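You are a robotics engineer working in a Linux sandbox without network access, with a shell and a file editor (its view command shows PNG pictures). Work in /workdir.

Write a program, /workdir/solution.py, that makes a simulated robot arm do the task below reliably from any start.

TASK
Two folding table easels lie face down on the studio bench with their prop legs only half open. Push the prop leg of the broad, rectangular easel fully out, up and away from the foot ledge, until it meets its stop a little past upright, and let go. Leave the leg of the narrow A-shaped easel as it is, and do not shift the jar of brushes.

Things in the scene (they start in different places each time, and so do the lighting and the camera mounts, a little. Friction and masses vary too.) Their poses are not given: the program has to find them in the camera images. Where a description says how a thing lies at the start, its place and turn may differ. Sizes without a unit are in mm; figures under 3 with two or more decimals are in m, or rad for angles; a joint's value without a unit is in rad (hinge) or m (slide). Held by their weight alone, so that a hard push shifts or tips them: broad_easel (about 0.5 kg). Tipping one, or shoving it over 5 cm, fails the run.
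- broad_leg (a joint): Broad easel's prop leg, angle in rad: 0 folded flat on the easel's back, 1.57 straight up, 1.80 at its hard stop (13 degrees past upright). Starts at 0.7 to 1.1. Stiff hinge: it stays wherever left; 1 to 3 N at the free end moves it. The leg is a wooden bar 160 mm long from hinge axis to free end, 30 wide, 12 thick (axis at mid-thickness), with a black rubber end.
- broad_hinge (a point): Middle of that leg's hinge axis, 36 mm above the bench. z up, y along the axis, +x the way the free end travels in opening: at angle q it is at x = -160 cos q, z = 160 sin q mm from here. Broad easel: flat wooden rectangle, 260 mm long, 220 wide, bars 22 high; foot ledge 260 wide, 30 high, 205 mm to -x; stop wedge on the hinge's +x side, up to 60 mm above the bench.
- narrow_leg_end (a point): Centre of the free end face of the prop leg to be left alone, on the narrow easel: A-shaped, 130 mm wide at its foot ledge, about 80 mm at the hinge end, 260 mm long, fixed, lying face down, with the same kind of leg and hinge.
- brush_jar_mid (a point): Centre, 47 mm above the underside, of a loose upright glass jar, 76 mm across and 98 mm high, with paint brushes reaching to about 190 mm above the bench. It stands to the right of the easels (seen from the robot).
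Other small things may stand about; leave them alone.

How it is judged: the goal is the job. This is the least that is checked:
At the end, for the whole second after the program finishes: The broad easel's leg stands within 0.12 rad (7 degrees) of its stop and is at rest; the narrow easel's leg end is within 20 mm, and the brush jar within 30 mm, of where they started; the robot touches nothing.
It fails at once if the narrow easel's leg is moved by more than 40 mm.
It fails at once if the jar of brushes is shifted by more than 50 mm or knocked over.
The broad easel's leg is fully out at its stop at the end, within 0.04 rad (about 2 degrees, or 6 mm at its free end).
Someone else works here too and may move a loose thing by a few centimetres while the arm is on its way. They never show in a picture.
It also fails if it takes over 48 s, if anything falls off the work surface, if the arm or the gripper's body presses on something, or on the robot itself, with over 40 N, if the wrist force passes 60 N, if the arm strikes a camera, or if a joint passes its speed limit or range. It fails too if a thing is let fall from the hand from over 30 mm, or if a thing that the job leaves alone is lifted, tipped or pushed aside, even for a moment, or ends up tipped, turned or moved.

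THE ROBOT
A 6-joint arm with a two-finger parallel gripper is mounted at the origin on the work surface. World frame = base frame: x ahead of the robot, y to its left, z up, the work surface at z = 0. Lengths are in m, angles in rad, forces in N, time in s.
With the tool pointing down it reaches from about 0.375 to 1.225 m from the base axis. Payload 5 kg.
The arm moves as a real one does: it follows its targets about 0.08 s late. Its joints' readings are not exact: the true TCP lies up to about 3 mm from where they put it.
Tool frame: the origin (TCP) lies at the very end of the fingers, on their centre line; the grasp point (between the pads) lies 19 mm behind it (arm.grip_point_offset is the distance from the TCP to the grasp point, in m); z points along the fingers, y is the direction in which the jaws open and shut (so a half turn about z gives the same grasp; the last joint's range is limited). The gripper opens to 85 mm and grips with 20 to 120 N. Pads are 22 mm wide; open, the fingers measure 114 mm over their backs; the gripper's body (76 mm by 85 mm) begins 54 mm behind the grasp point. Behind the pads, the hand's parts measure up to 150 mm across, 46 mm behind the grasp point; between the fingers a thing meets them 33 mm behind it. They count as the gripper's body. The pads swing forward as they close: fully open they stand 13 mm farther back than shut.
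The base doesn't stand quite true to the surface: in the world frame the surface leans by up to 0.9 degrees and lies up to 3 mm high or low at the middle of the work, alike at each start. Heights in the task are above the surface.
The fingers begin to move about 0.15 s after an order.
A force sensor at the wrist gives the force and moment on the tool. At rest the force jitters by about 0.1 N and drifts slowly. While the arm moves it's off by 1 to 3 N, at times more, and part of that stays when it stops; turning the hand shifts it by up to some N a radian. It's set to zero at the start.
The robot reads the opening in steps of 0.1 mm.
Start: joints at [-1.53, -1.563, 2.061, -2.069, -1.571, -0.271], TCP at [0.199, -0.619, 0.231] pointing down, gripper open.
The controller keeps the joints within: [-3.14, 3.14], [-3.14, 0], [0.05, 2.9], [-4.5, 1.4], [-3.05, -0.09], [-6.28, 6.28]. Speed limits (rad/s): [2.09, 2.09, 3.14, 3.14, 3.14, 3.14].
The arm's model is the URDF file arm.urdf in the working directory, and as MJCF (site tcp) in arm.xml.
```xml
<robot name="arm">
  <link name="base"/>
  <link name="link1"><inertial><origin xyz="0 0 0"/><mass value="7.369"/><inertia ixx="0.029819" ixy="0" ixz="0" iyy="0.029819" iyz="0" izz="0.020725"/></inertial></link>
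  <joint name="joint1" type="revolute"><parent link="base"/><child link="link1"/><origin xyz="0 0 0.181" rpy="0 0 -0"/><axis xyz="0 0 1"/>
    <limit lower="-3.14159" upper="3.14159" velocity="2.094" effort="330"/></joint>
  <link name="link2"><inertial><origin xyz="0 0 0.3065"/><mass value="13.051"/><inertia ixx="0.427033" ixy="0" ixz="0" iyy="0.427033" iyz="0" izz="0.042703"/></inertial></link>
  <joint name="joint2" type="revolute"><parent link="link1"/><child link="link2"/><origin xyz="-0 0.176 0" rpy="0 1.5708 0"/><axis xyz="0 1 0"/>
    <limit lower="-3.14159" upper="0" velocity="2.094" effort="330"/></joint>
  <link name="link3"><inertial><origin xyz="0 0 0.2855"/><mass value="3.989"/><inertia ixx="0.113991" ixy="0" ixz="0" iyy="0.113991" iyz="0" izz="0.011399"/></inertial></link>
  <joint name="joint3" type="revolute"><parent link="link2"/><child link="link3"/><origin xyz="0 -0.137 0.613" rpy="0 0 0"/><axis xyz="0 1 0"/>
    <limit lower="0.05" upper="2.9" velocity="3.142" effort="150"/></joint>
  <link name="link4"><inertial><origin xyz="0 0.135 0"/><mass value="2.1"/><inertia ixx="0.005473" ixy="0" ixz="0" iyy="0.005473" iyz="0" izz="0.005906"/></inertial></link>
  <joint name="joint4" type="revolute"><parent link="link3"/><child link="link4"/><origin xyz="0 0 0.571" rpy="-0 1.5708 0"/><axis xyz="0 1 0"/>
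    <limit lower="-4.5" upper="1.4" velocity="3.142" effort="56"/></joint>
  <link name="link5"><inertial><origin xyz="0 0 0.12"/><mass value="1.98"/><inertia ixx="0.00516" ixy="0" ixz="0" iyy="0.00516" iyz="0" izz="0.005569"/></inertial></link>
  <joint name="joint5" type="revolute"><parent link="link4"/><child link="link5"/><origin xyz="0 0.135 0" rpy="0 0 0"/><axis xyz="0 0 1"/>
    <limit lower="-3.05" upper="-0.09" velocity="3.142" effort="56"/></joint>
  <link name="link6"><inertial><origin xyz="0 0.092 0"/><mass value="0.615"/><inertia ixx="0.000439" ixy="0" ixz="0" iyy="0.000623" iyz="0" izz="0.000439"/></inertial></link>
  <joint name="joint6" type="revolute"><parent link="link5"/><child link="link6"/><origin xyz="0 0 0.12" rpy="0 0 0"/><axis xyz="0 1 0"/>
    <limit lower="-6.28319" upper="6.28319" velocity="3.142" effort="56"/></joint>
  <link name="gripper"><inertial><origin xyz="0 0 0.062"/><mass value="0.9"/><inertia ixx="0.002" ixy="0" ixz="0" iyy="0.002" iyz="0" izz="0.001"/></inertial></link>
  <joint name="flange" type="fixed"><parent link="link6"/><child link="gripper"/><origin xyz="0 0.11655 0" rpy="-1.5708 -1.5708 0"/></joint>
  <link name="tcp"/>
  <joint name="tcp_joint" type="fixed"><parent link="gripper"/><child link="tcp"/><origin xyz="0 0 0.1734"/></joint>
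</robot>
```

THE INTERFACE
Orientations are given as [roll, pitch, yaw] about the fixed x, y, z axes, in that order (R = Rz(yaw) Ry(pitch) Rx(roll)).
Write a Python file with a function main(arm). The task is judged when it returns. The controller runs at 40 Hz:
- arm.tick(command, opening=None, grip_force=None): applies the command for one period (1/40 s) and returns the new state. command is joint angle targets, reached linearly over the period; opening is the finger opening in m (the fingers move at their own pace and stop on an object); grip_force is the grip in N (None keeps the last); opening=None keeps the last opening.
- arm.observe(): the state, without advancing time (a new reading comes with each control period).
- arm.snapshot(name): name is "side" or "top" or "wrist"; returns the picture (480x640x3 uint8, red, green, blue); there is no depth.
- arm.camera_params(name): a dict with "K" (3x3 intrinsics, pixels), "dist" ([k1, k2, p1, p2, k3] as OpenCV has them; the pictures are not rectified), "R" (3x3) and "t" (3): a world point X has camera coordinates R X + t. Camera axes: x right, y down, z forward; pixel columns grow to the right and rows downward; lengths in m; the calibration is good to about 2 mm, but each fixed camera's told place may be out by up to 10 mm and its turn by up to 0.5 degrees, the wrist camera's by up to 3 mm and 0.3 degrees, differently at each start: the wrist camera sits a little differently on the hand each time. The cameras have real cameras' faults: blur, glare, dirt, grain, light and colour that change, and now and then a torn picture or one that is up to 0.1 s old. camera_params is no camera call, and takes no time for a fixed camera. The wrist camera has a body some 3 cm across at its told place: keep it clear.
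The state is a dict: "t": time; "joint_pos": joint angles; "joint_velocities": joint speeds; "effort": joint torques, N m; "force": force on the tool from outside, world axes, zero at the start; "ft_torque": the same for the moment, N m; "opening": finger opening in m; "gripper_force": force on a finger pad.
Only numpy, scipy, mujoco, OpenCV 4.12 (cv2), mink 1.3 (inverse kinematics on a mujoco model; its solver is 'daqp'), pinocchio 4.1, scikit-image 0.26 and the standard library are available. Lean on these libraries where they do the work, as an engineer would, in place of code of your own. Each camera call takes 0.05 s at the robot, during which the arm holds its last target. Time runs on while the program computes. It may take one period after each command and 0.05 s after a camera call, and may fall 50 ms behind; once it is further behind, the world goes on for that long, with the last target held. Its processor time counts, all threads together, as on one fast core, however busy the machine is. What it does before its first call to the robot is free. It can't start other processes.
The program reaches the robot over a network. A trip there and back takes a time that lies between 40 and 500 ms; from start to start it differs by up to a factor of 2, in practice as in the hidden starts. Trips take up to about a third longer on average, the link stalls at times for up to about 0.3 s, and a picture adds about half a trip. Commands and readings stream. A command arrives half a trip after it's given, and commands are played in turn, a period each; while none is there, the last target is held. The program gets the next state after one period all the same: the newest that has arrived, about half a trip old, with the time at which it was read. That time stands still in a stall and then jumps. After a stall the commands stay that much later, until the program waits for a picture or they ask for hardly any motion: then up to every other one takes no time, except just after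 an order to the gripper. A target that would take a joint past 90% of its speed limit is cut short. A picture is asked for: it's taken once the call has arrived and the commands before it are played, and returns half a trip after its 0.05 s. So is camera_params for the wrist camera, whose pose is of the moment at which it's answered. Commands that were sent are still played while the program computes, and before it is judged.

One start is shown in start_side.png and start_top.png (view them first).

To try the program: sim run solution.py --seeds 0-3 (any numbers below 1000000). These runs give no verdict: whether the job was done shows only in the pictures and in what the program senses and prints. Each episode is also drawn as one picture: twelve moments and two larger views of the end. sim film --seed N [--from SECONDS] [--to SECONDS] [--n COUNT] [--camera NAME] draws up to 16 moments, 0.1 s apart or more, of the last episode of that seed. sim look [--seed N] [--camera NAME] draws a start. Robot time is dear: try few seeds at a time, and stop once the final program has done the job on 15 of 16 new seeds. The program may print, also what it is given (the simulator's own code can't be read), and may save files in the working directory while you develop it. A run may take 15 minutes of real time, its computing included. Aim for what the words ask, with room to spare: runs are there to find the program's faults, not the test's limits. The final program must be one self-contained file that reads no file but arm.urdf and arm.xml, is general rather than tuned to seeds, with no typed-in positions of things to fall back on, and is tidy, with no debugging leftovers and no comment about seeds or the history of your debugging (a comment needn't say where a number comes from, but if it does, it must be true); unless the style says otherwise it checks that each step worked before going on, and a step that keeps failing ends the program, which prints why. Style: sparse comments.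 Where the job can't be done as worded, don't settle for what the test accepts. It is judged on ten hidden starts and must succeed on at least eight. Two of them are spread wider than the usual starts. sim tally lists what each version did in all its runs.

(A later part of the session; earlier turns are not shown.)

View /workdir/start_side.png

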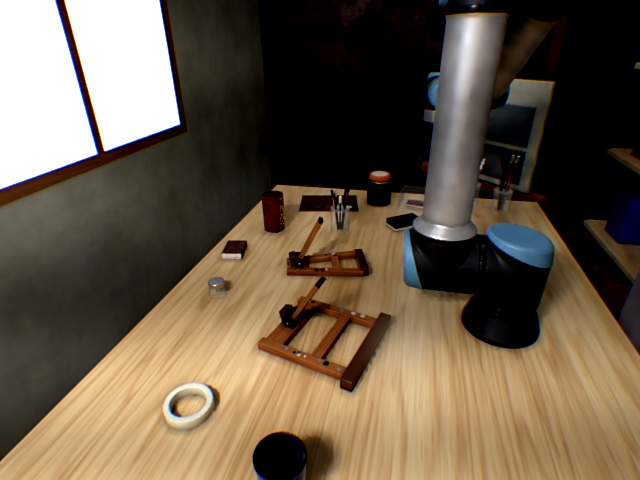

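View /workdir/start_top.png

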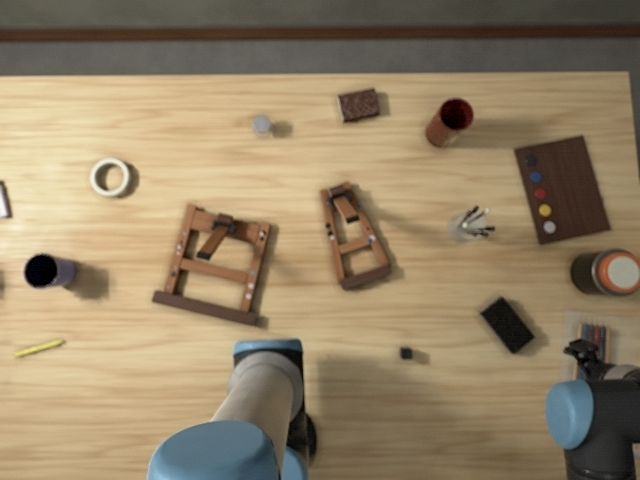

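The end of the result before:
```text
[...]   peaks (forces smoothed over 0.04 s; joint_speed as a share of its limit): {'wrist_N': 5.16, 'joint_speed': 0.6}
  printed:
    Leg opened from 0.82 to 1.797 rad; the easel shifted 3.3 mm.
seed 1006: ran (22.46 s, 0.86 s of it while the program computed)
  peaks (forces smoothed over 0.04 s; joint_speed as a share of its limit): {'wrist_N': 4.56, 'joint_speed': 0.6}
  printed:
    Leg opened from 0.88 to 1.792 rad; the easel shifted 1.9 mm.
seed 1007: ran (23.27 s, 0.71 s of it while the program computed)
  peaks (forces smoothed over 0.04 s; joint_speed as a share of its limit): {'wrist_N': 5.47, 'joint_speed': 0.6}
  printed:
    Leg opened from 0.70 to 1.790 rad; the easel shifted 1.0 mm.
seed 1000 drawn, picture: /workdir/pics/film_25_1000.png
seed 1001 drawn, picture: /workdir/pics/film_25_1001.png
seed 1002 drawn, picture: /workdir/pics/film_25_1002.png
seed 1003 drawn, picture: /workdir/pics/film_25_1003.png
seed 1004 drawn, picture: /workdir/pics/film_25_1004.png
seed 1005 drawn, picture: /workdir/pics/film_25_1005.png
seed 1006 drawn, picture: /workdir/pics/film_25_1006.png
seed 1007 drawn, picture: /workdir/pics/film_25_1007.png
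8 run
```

```bash
cd /workdir; sim run solution.py --seeds 1008-1015 | grep -v drawn; python -c "
import cv2,glob,numpy as np
for k,r in enumerate((range(1000,1008),range(1008,1016))):
    o=[]
    for s in r:
        im=cv2.imread(glob.glob(f'pics/film_*_{s}.png')[0])
        a=np.vstack([im[:225,:300],im[450:675,900:]]);x=np.hstack([a,im[675:,150:450],im[675:,700:1150]]);cv2.putText(x,str(s),(310,440),0,.8,(0,255,255),2);o.append(x)
    cv2.imwrite(f'm{k}.png',np.vstack([np.hstack(o[i:i+2]) for i in range(0,8,2)]))"
```

View /workdir/m0.png

View /workdir/m1.png

```text
seed 1008: ran (22.48 s, 0.72 s of it while the program computed)
  peaks (forces smoothed over 0.04 s; joint_speed as a share of its limit): {'wrist_N': 3.39, 'joint_speed': 0.6}
  printed:
    Leg opened from 0.83 to 1.793 rad; the easel shifted 3.2 mm.
seed 1009: ran (24.52 s, 0.68 s of it while the program computed)
  peaks (forces smoothed over 0.04 s; joint_speed as a share of its limit): {'wrist_N': 7.09, 'joint_speed': 0.6}
  printed:
    Leg opened from 0.75 to 1.789 rad; the easel shifted 1.7 mm.
seed 1010: ran (21.55 s, 0.7 s of it while the program computed)
  peaks (forces smoothed over 0.04 s; joint_speed as a share of its limit): {'wrist_N': 3.37, 'joint_speed': 0.5}
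  printed:
    Leg opened from 0.95 to 1.795 rad; the easel shifted 2.0 mm.
seed 1011: ran (23.37 s, 1.18 s of it while the program computed)
  peaks (forces smoothed over 0.04 s; joint_speed as a share of its limit): {'wrist_N': 3.8, 'joint_speed': 0.6}
  printed:
    Leg opened from 0.89 to 1.791 rad; the easel shifted 2.1 mm.
seed 1012: ran (23.33 s, 1.21 s of it while the program computed)
  peaks (forces smoothed over 0.04 s; joint_speed as a share of its limit): {'wrist_N': 3.53, 'joint_speed': 0.6}
  printed:
    Leg opened from 0.97 to 1.791 rad; the easel shifted 2.2 mm.
seed 1013: ran (24.34 s, 0.87 s of it while the program computed)
  peaks (forces smoothed over 0.04 s; joint_speed as a share of its limit): {'wrist_N': 5.59, 'joint_speed': 0.6}
  printed:
    Leg opened from 0.91 to 1.790 rad; the easel shifted 1.7 mm.
seed 1014: ran (21.92 s, 0.8 s of it while the program computed)
  peaks (forces smoothed over 0.04 s; joint_speed as a share of its limit): {'wrist_N': 4.22, 'joint_speed': 0.57}
  printed:
    Leg opened from 0.91 to 1.798 rad; the easel shifted 1.9 mm.
seed 1015: ran (23.52 s, 0.78 s of it while the program computed)
  peaks (forces smoothed over 0.04 s; joint_speed as a share of its limit): {'wrist_N': 7.07, 'joint_speed': 0.6}
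  printed:
    Leg opened from 0.81 to 1.787 rad; the easel shifted 1.6 mm.
8 run
```

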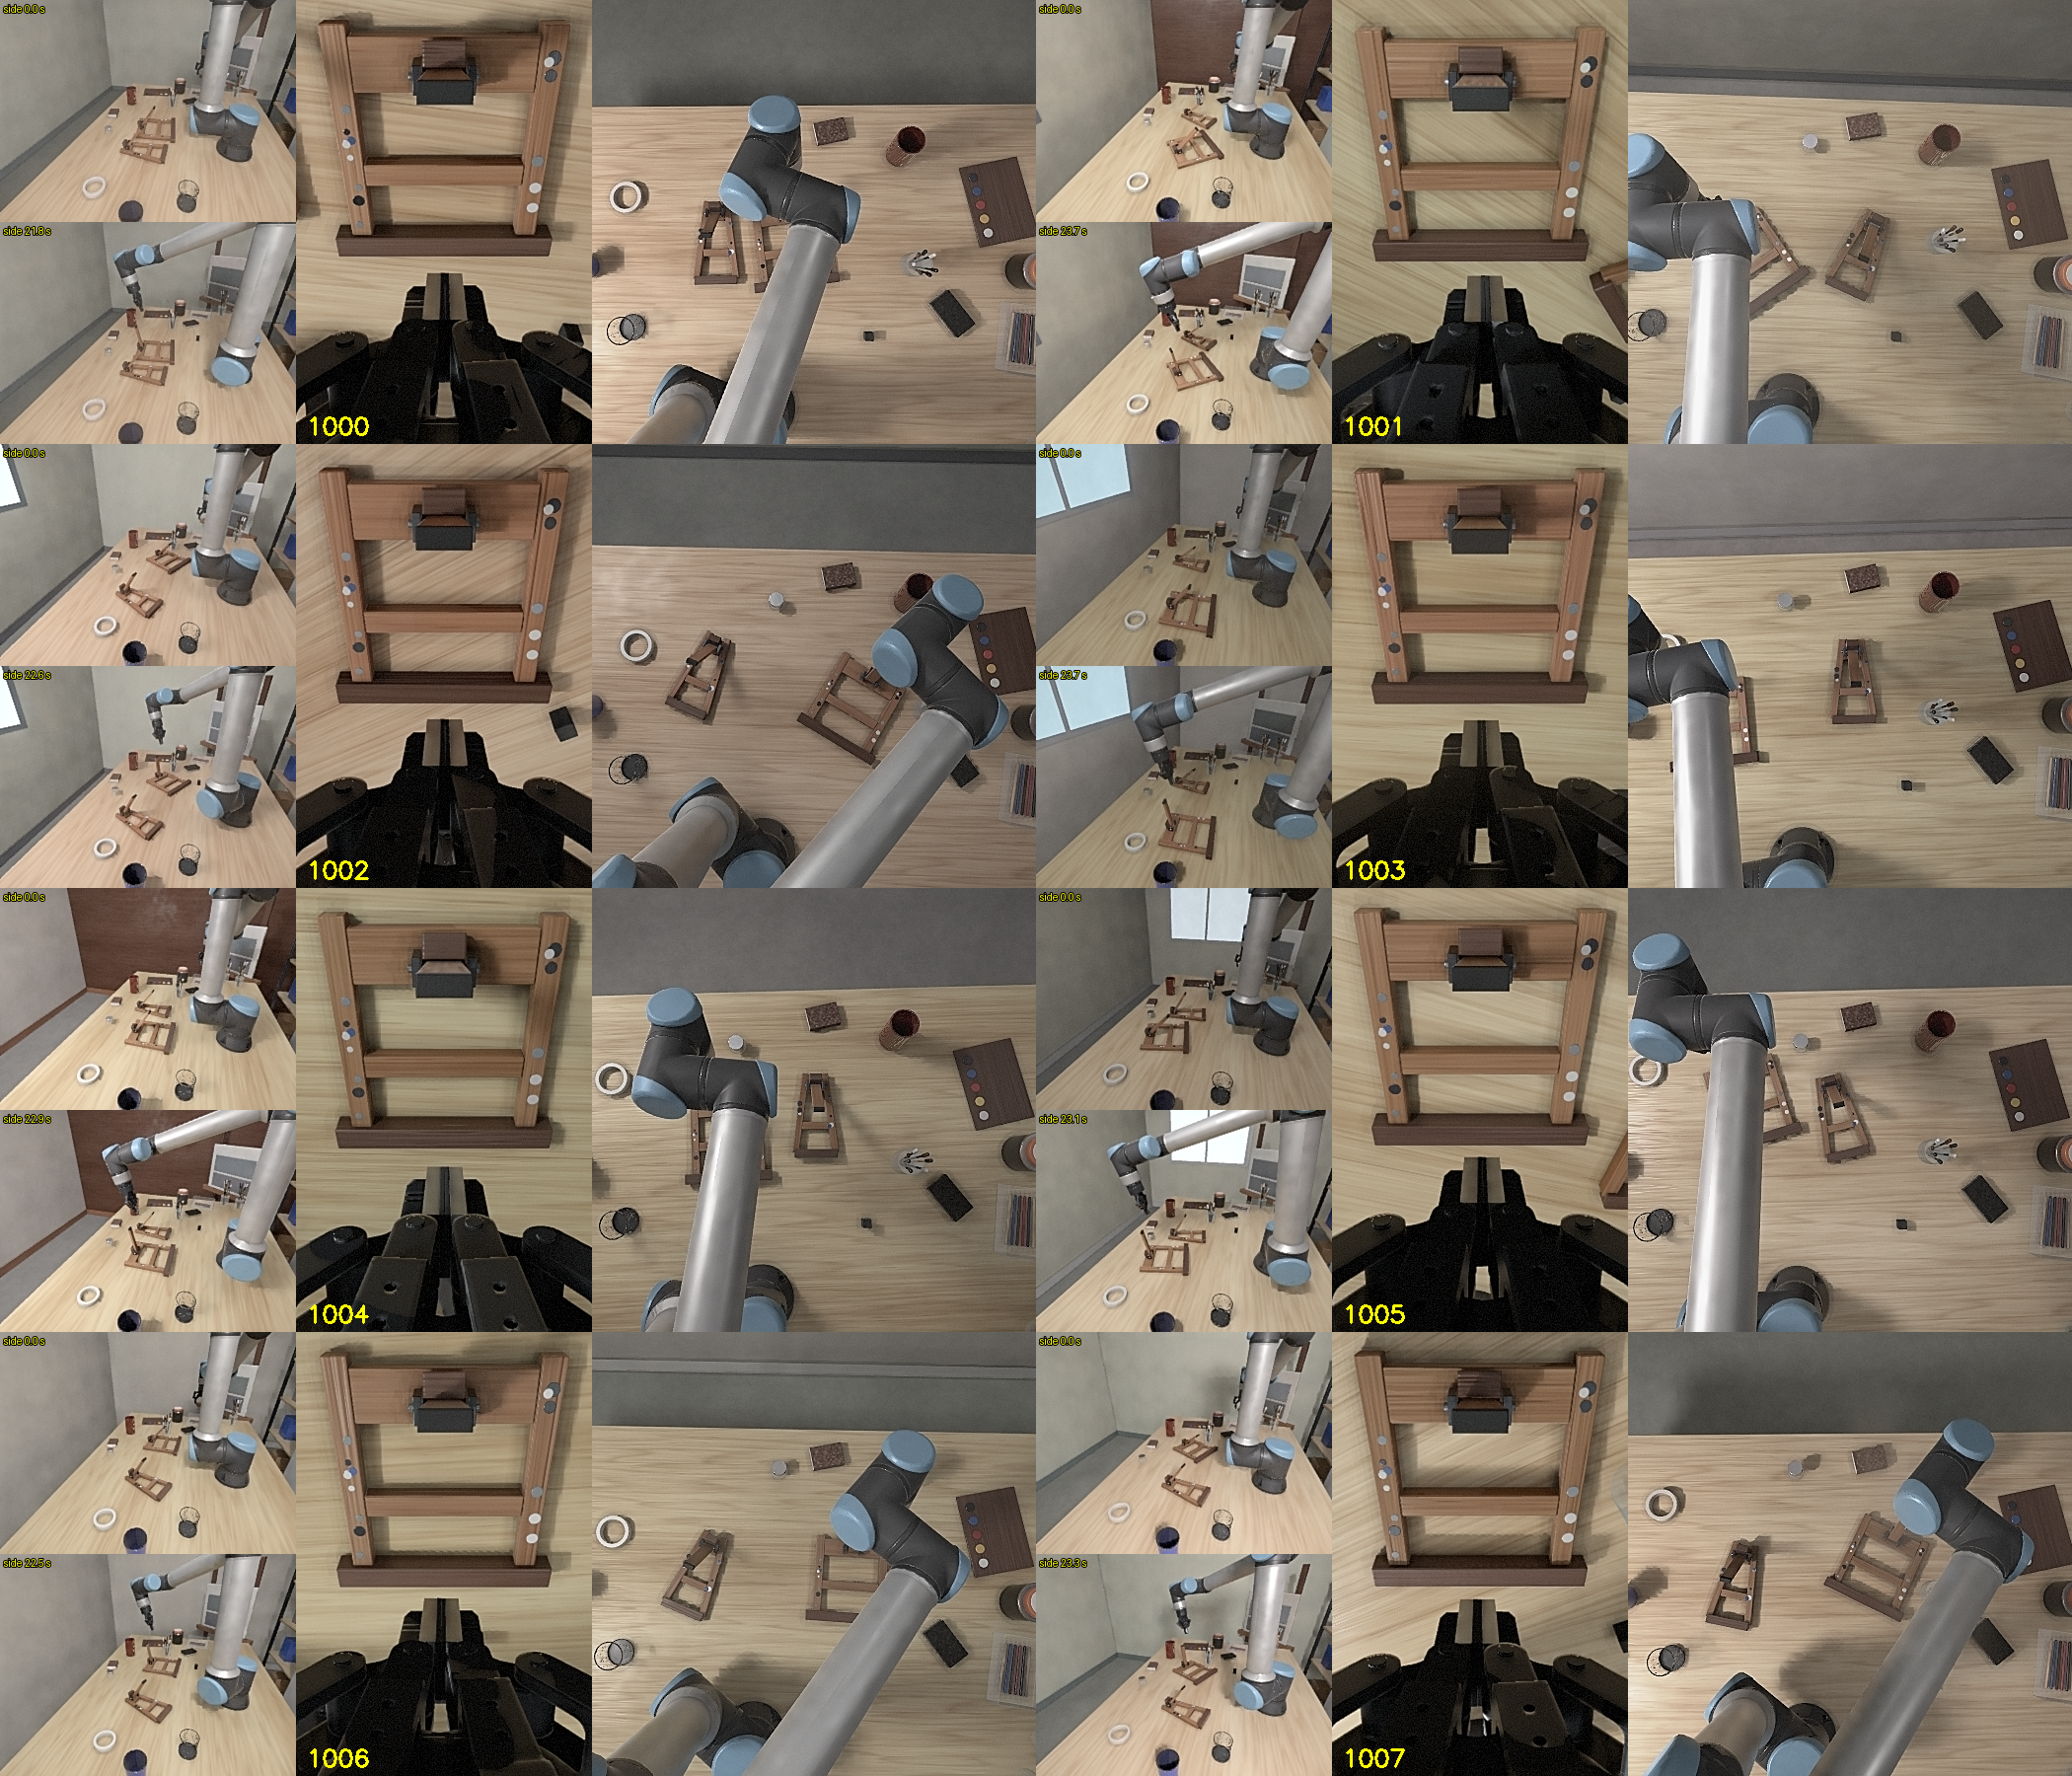

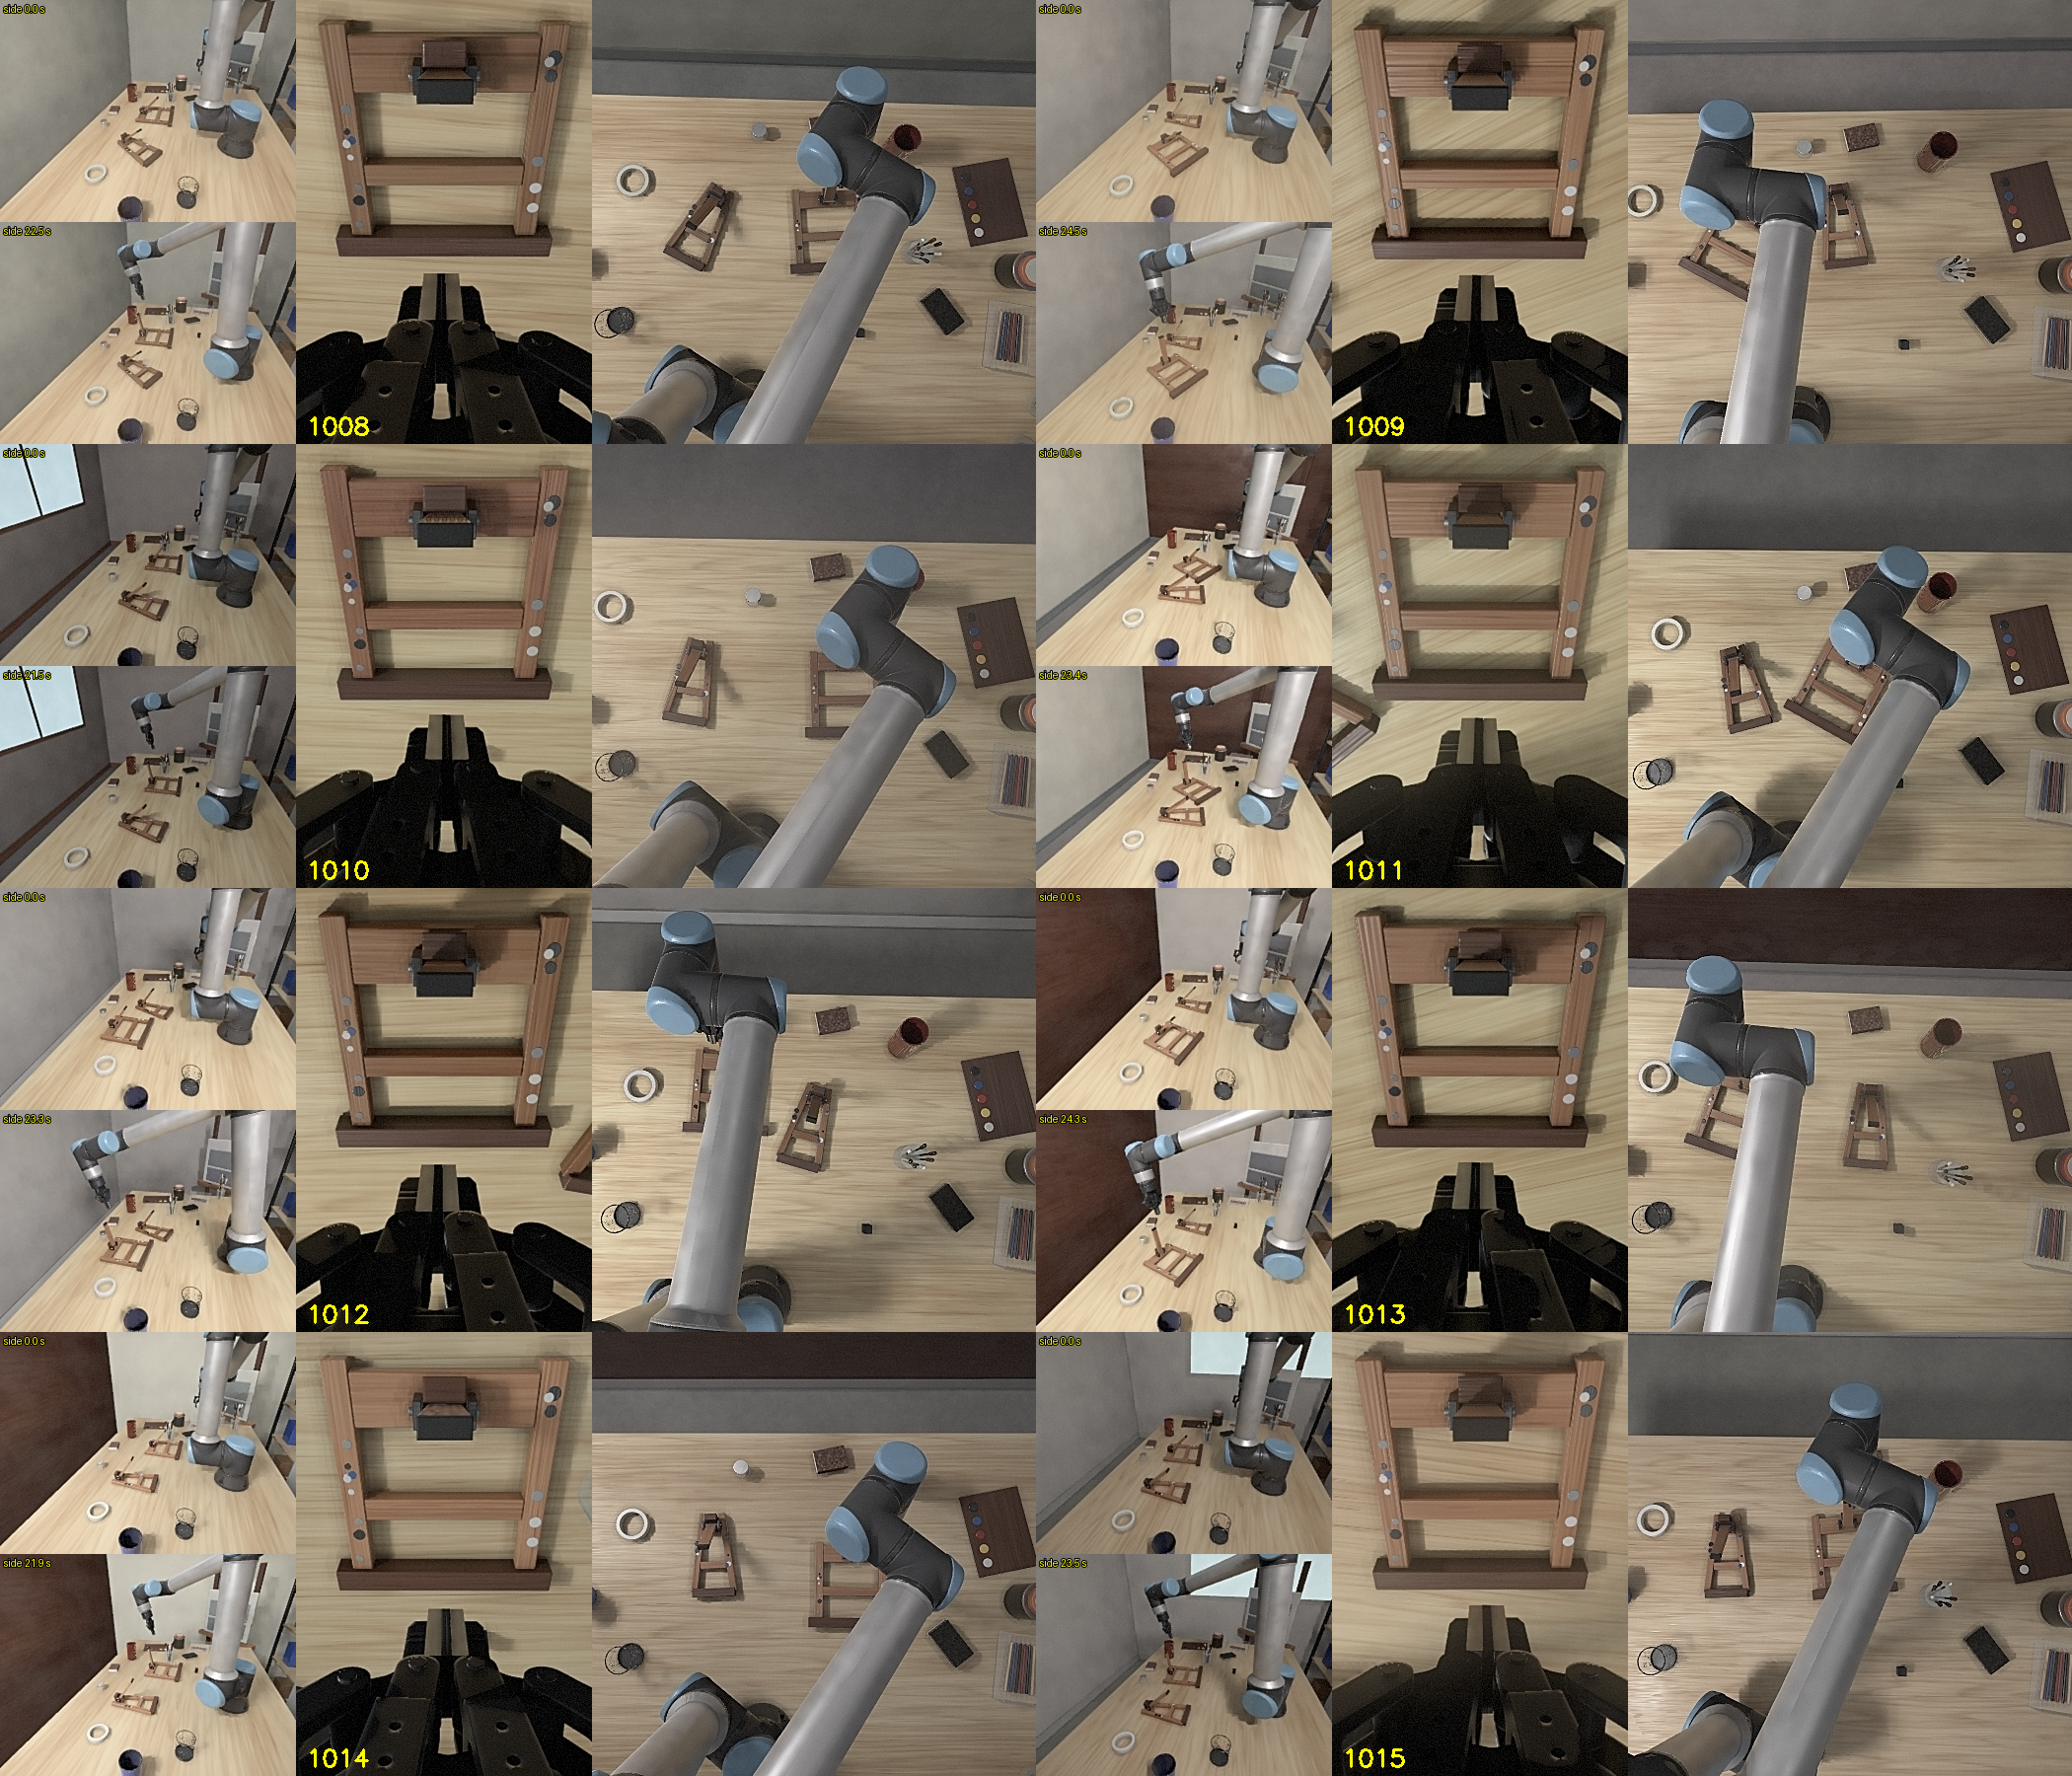

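```bash
cd /workdir; sim tally; grep -n "#" solution.py; mkdir -p dev; mv base.py cal.py vis.py p0.py p1*.py t?.py hook.py show.py dbg.py m*.png tops data dev/; ls
```

View /workdir/pics/film_25_1001.png

```text
version 1, p0.py: 1 runs, on seeds 1; peak wrist force 0 N, highest fall 0 mm, largest shift of a thing to be left alone 0 mm
version 2, p1.py: 3 runs, on seeds 1-2,11; peak wrist force 12 N, highest fall 0 mm, largest shift of a thing to be left alone 0 mm
version 3, dbg.py: 1 runs, on seeds 1; peak wrist force 4 N, highest fall 0 mm, largest shift of a thing to be left alone 0 mm
version 4, dbg.py: 2 runs, on seeds 11-12; peak wrist force 8 N, highest fall 0 mm, largest shift of a thing to be left alone 0 mm
version 5, dbg.py: 5 runs, on seeds 2-6; peak wrist force 11 N, highest fall 0 mm, largest shift of a thing to be left alone 0 mm
version 6, dbg.py: 4 runs, on seeds 5-6,35,54; peak wrist force 5 N, highest fall 0 mm, largest shift of a thing to be left alone 0 mm
version 7, dbg.py: 1 runs, on seeds 3; peak wrist force 5 N, highest fall 0 mm, largest shift of a thing to be left alone 0 mm
version 8, solution.py as it stands: 16 runs, on seeds 1000-1015; peak wrist force 11 N, highest fall 0 mm, largest shift of a thing to be left alone 0 mm
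15:# Easel frame: on the bench under the hinge, +x the way the leg opens.
22:# Lower and upper corners of each part; the last two are about the hinge, with the leg folded.
24:    [[-192, 87.3, 0], [39, 110, 22]],          # left rail
25:    [[-192, -110, 0], [39, -87.3, 22]],        # right rail
26:    [[-20.7, -87.3, 0], [29.7, 87.3, 19]],     # hinge bar
27:    [[-124, -87.3, 0], [-99, 87.3, 19]],       # cross bar
28:    [[-219, -129, 0], [-192, 129, 30]],        # foot ledge
29:    [[10, -17.5, 19], [31.5, 17.5, 60]],       # stop wedge
30:    [[-149, -15, -6], [0, 15, 6]],             # leg
31:    [[-160, -15.4, -6.3], [-149, 15.4, 6.3]],  # rubber end
37:MAX_TILT_DEG = 25   # keeps the hand above brushes standing behind the ledge
38:MAX_ELBOW = 2.77    # keeps the wrist clear of the shoulder
92:        # Low on the easel's reddish wood, and little changed by shadows.
188:    # Wood only has a usable edge where the bench shows next to it.
421:    # The fingers slip up the low leg and down the steep one, so that friction helps to keep
422:    # the easel in place. At the stop they move level, so as not to wedge it against the bench.
arm.urdf
arm.xml
dev
pics
solution.py
start_side.png
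start_top.png
```

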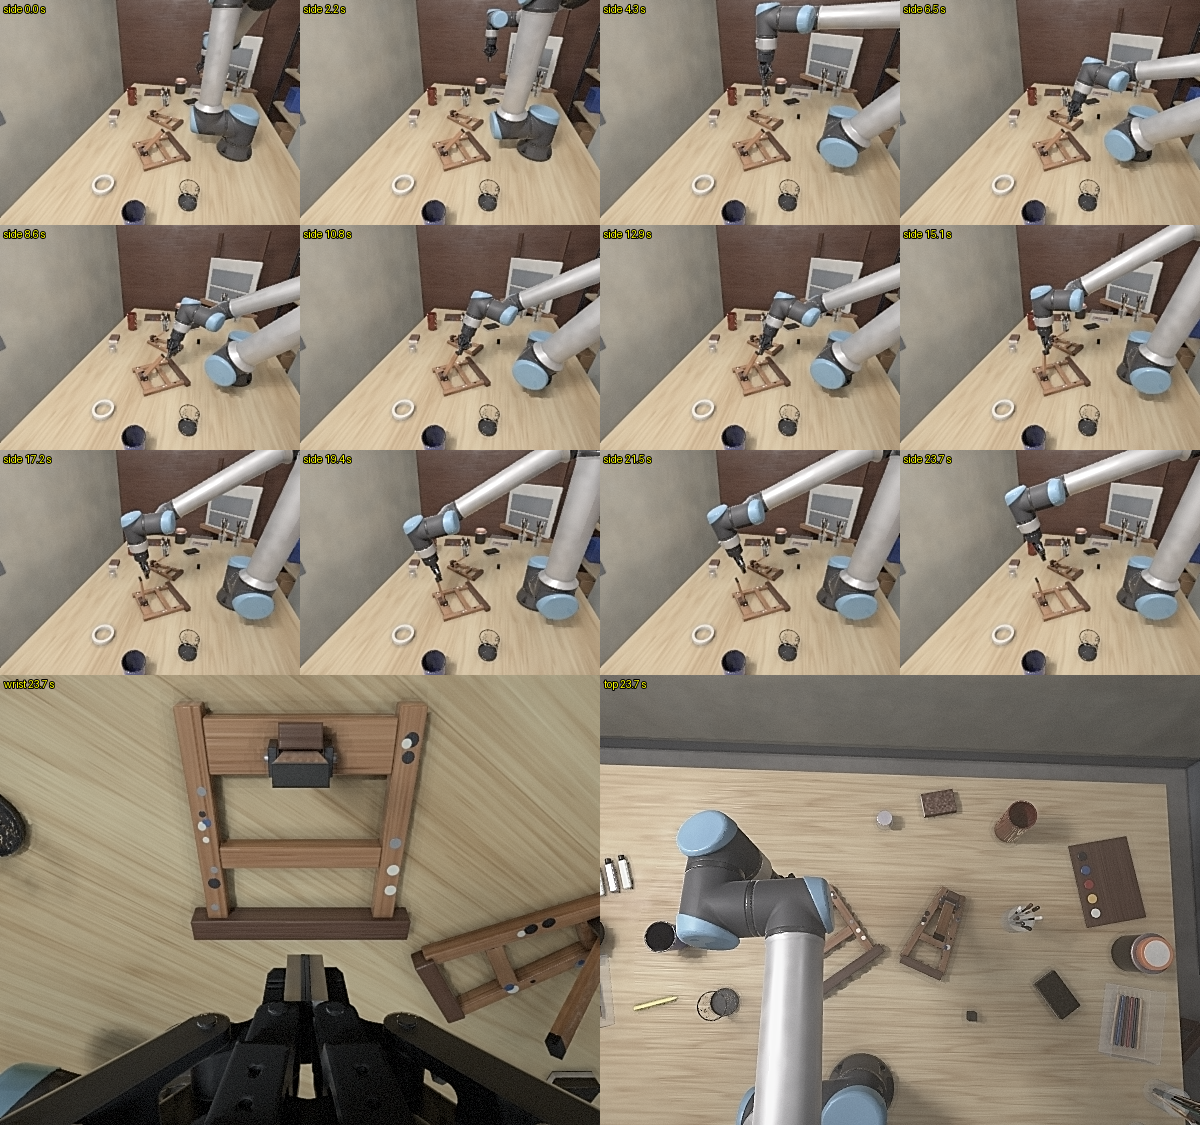

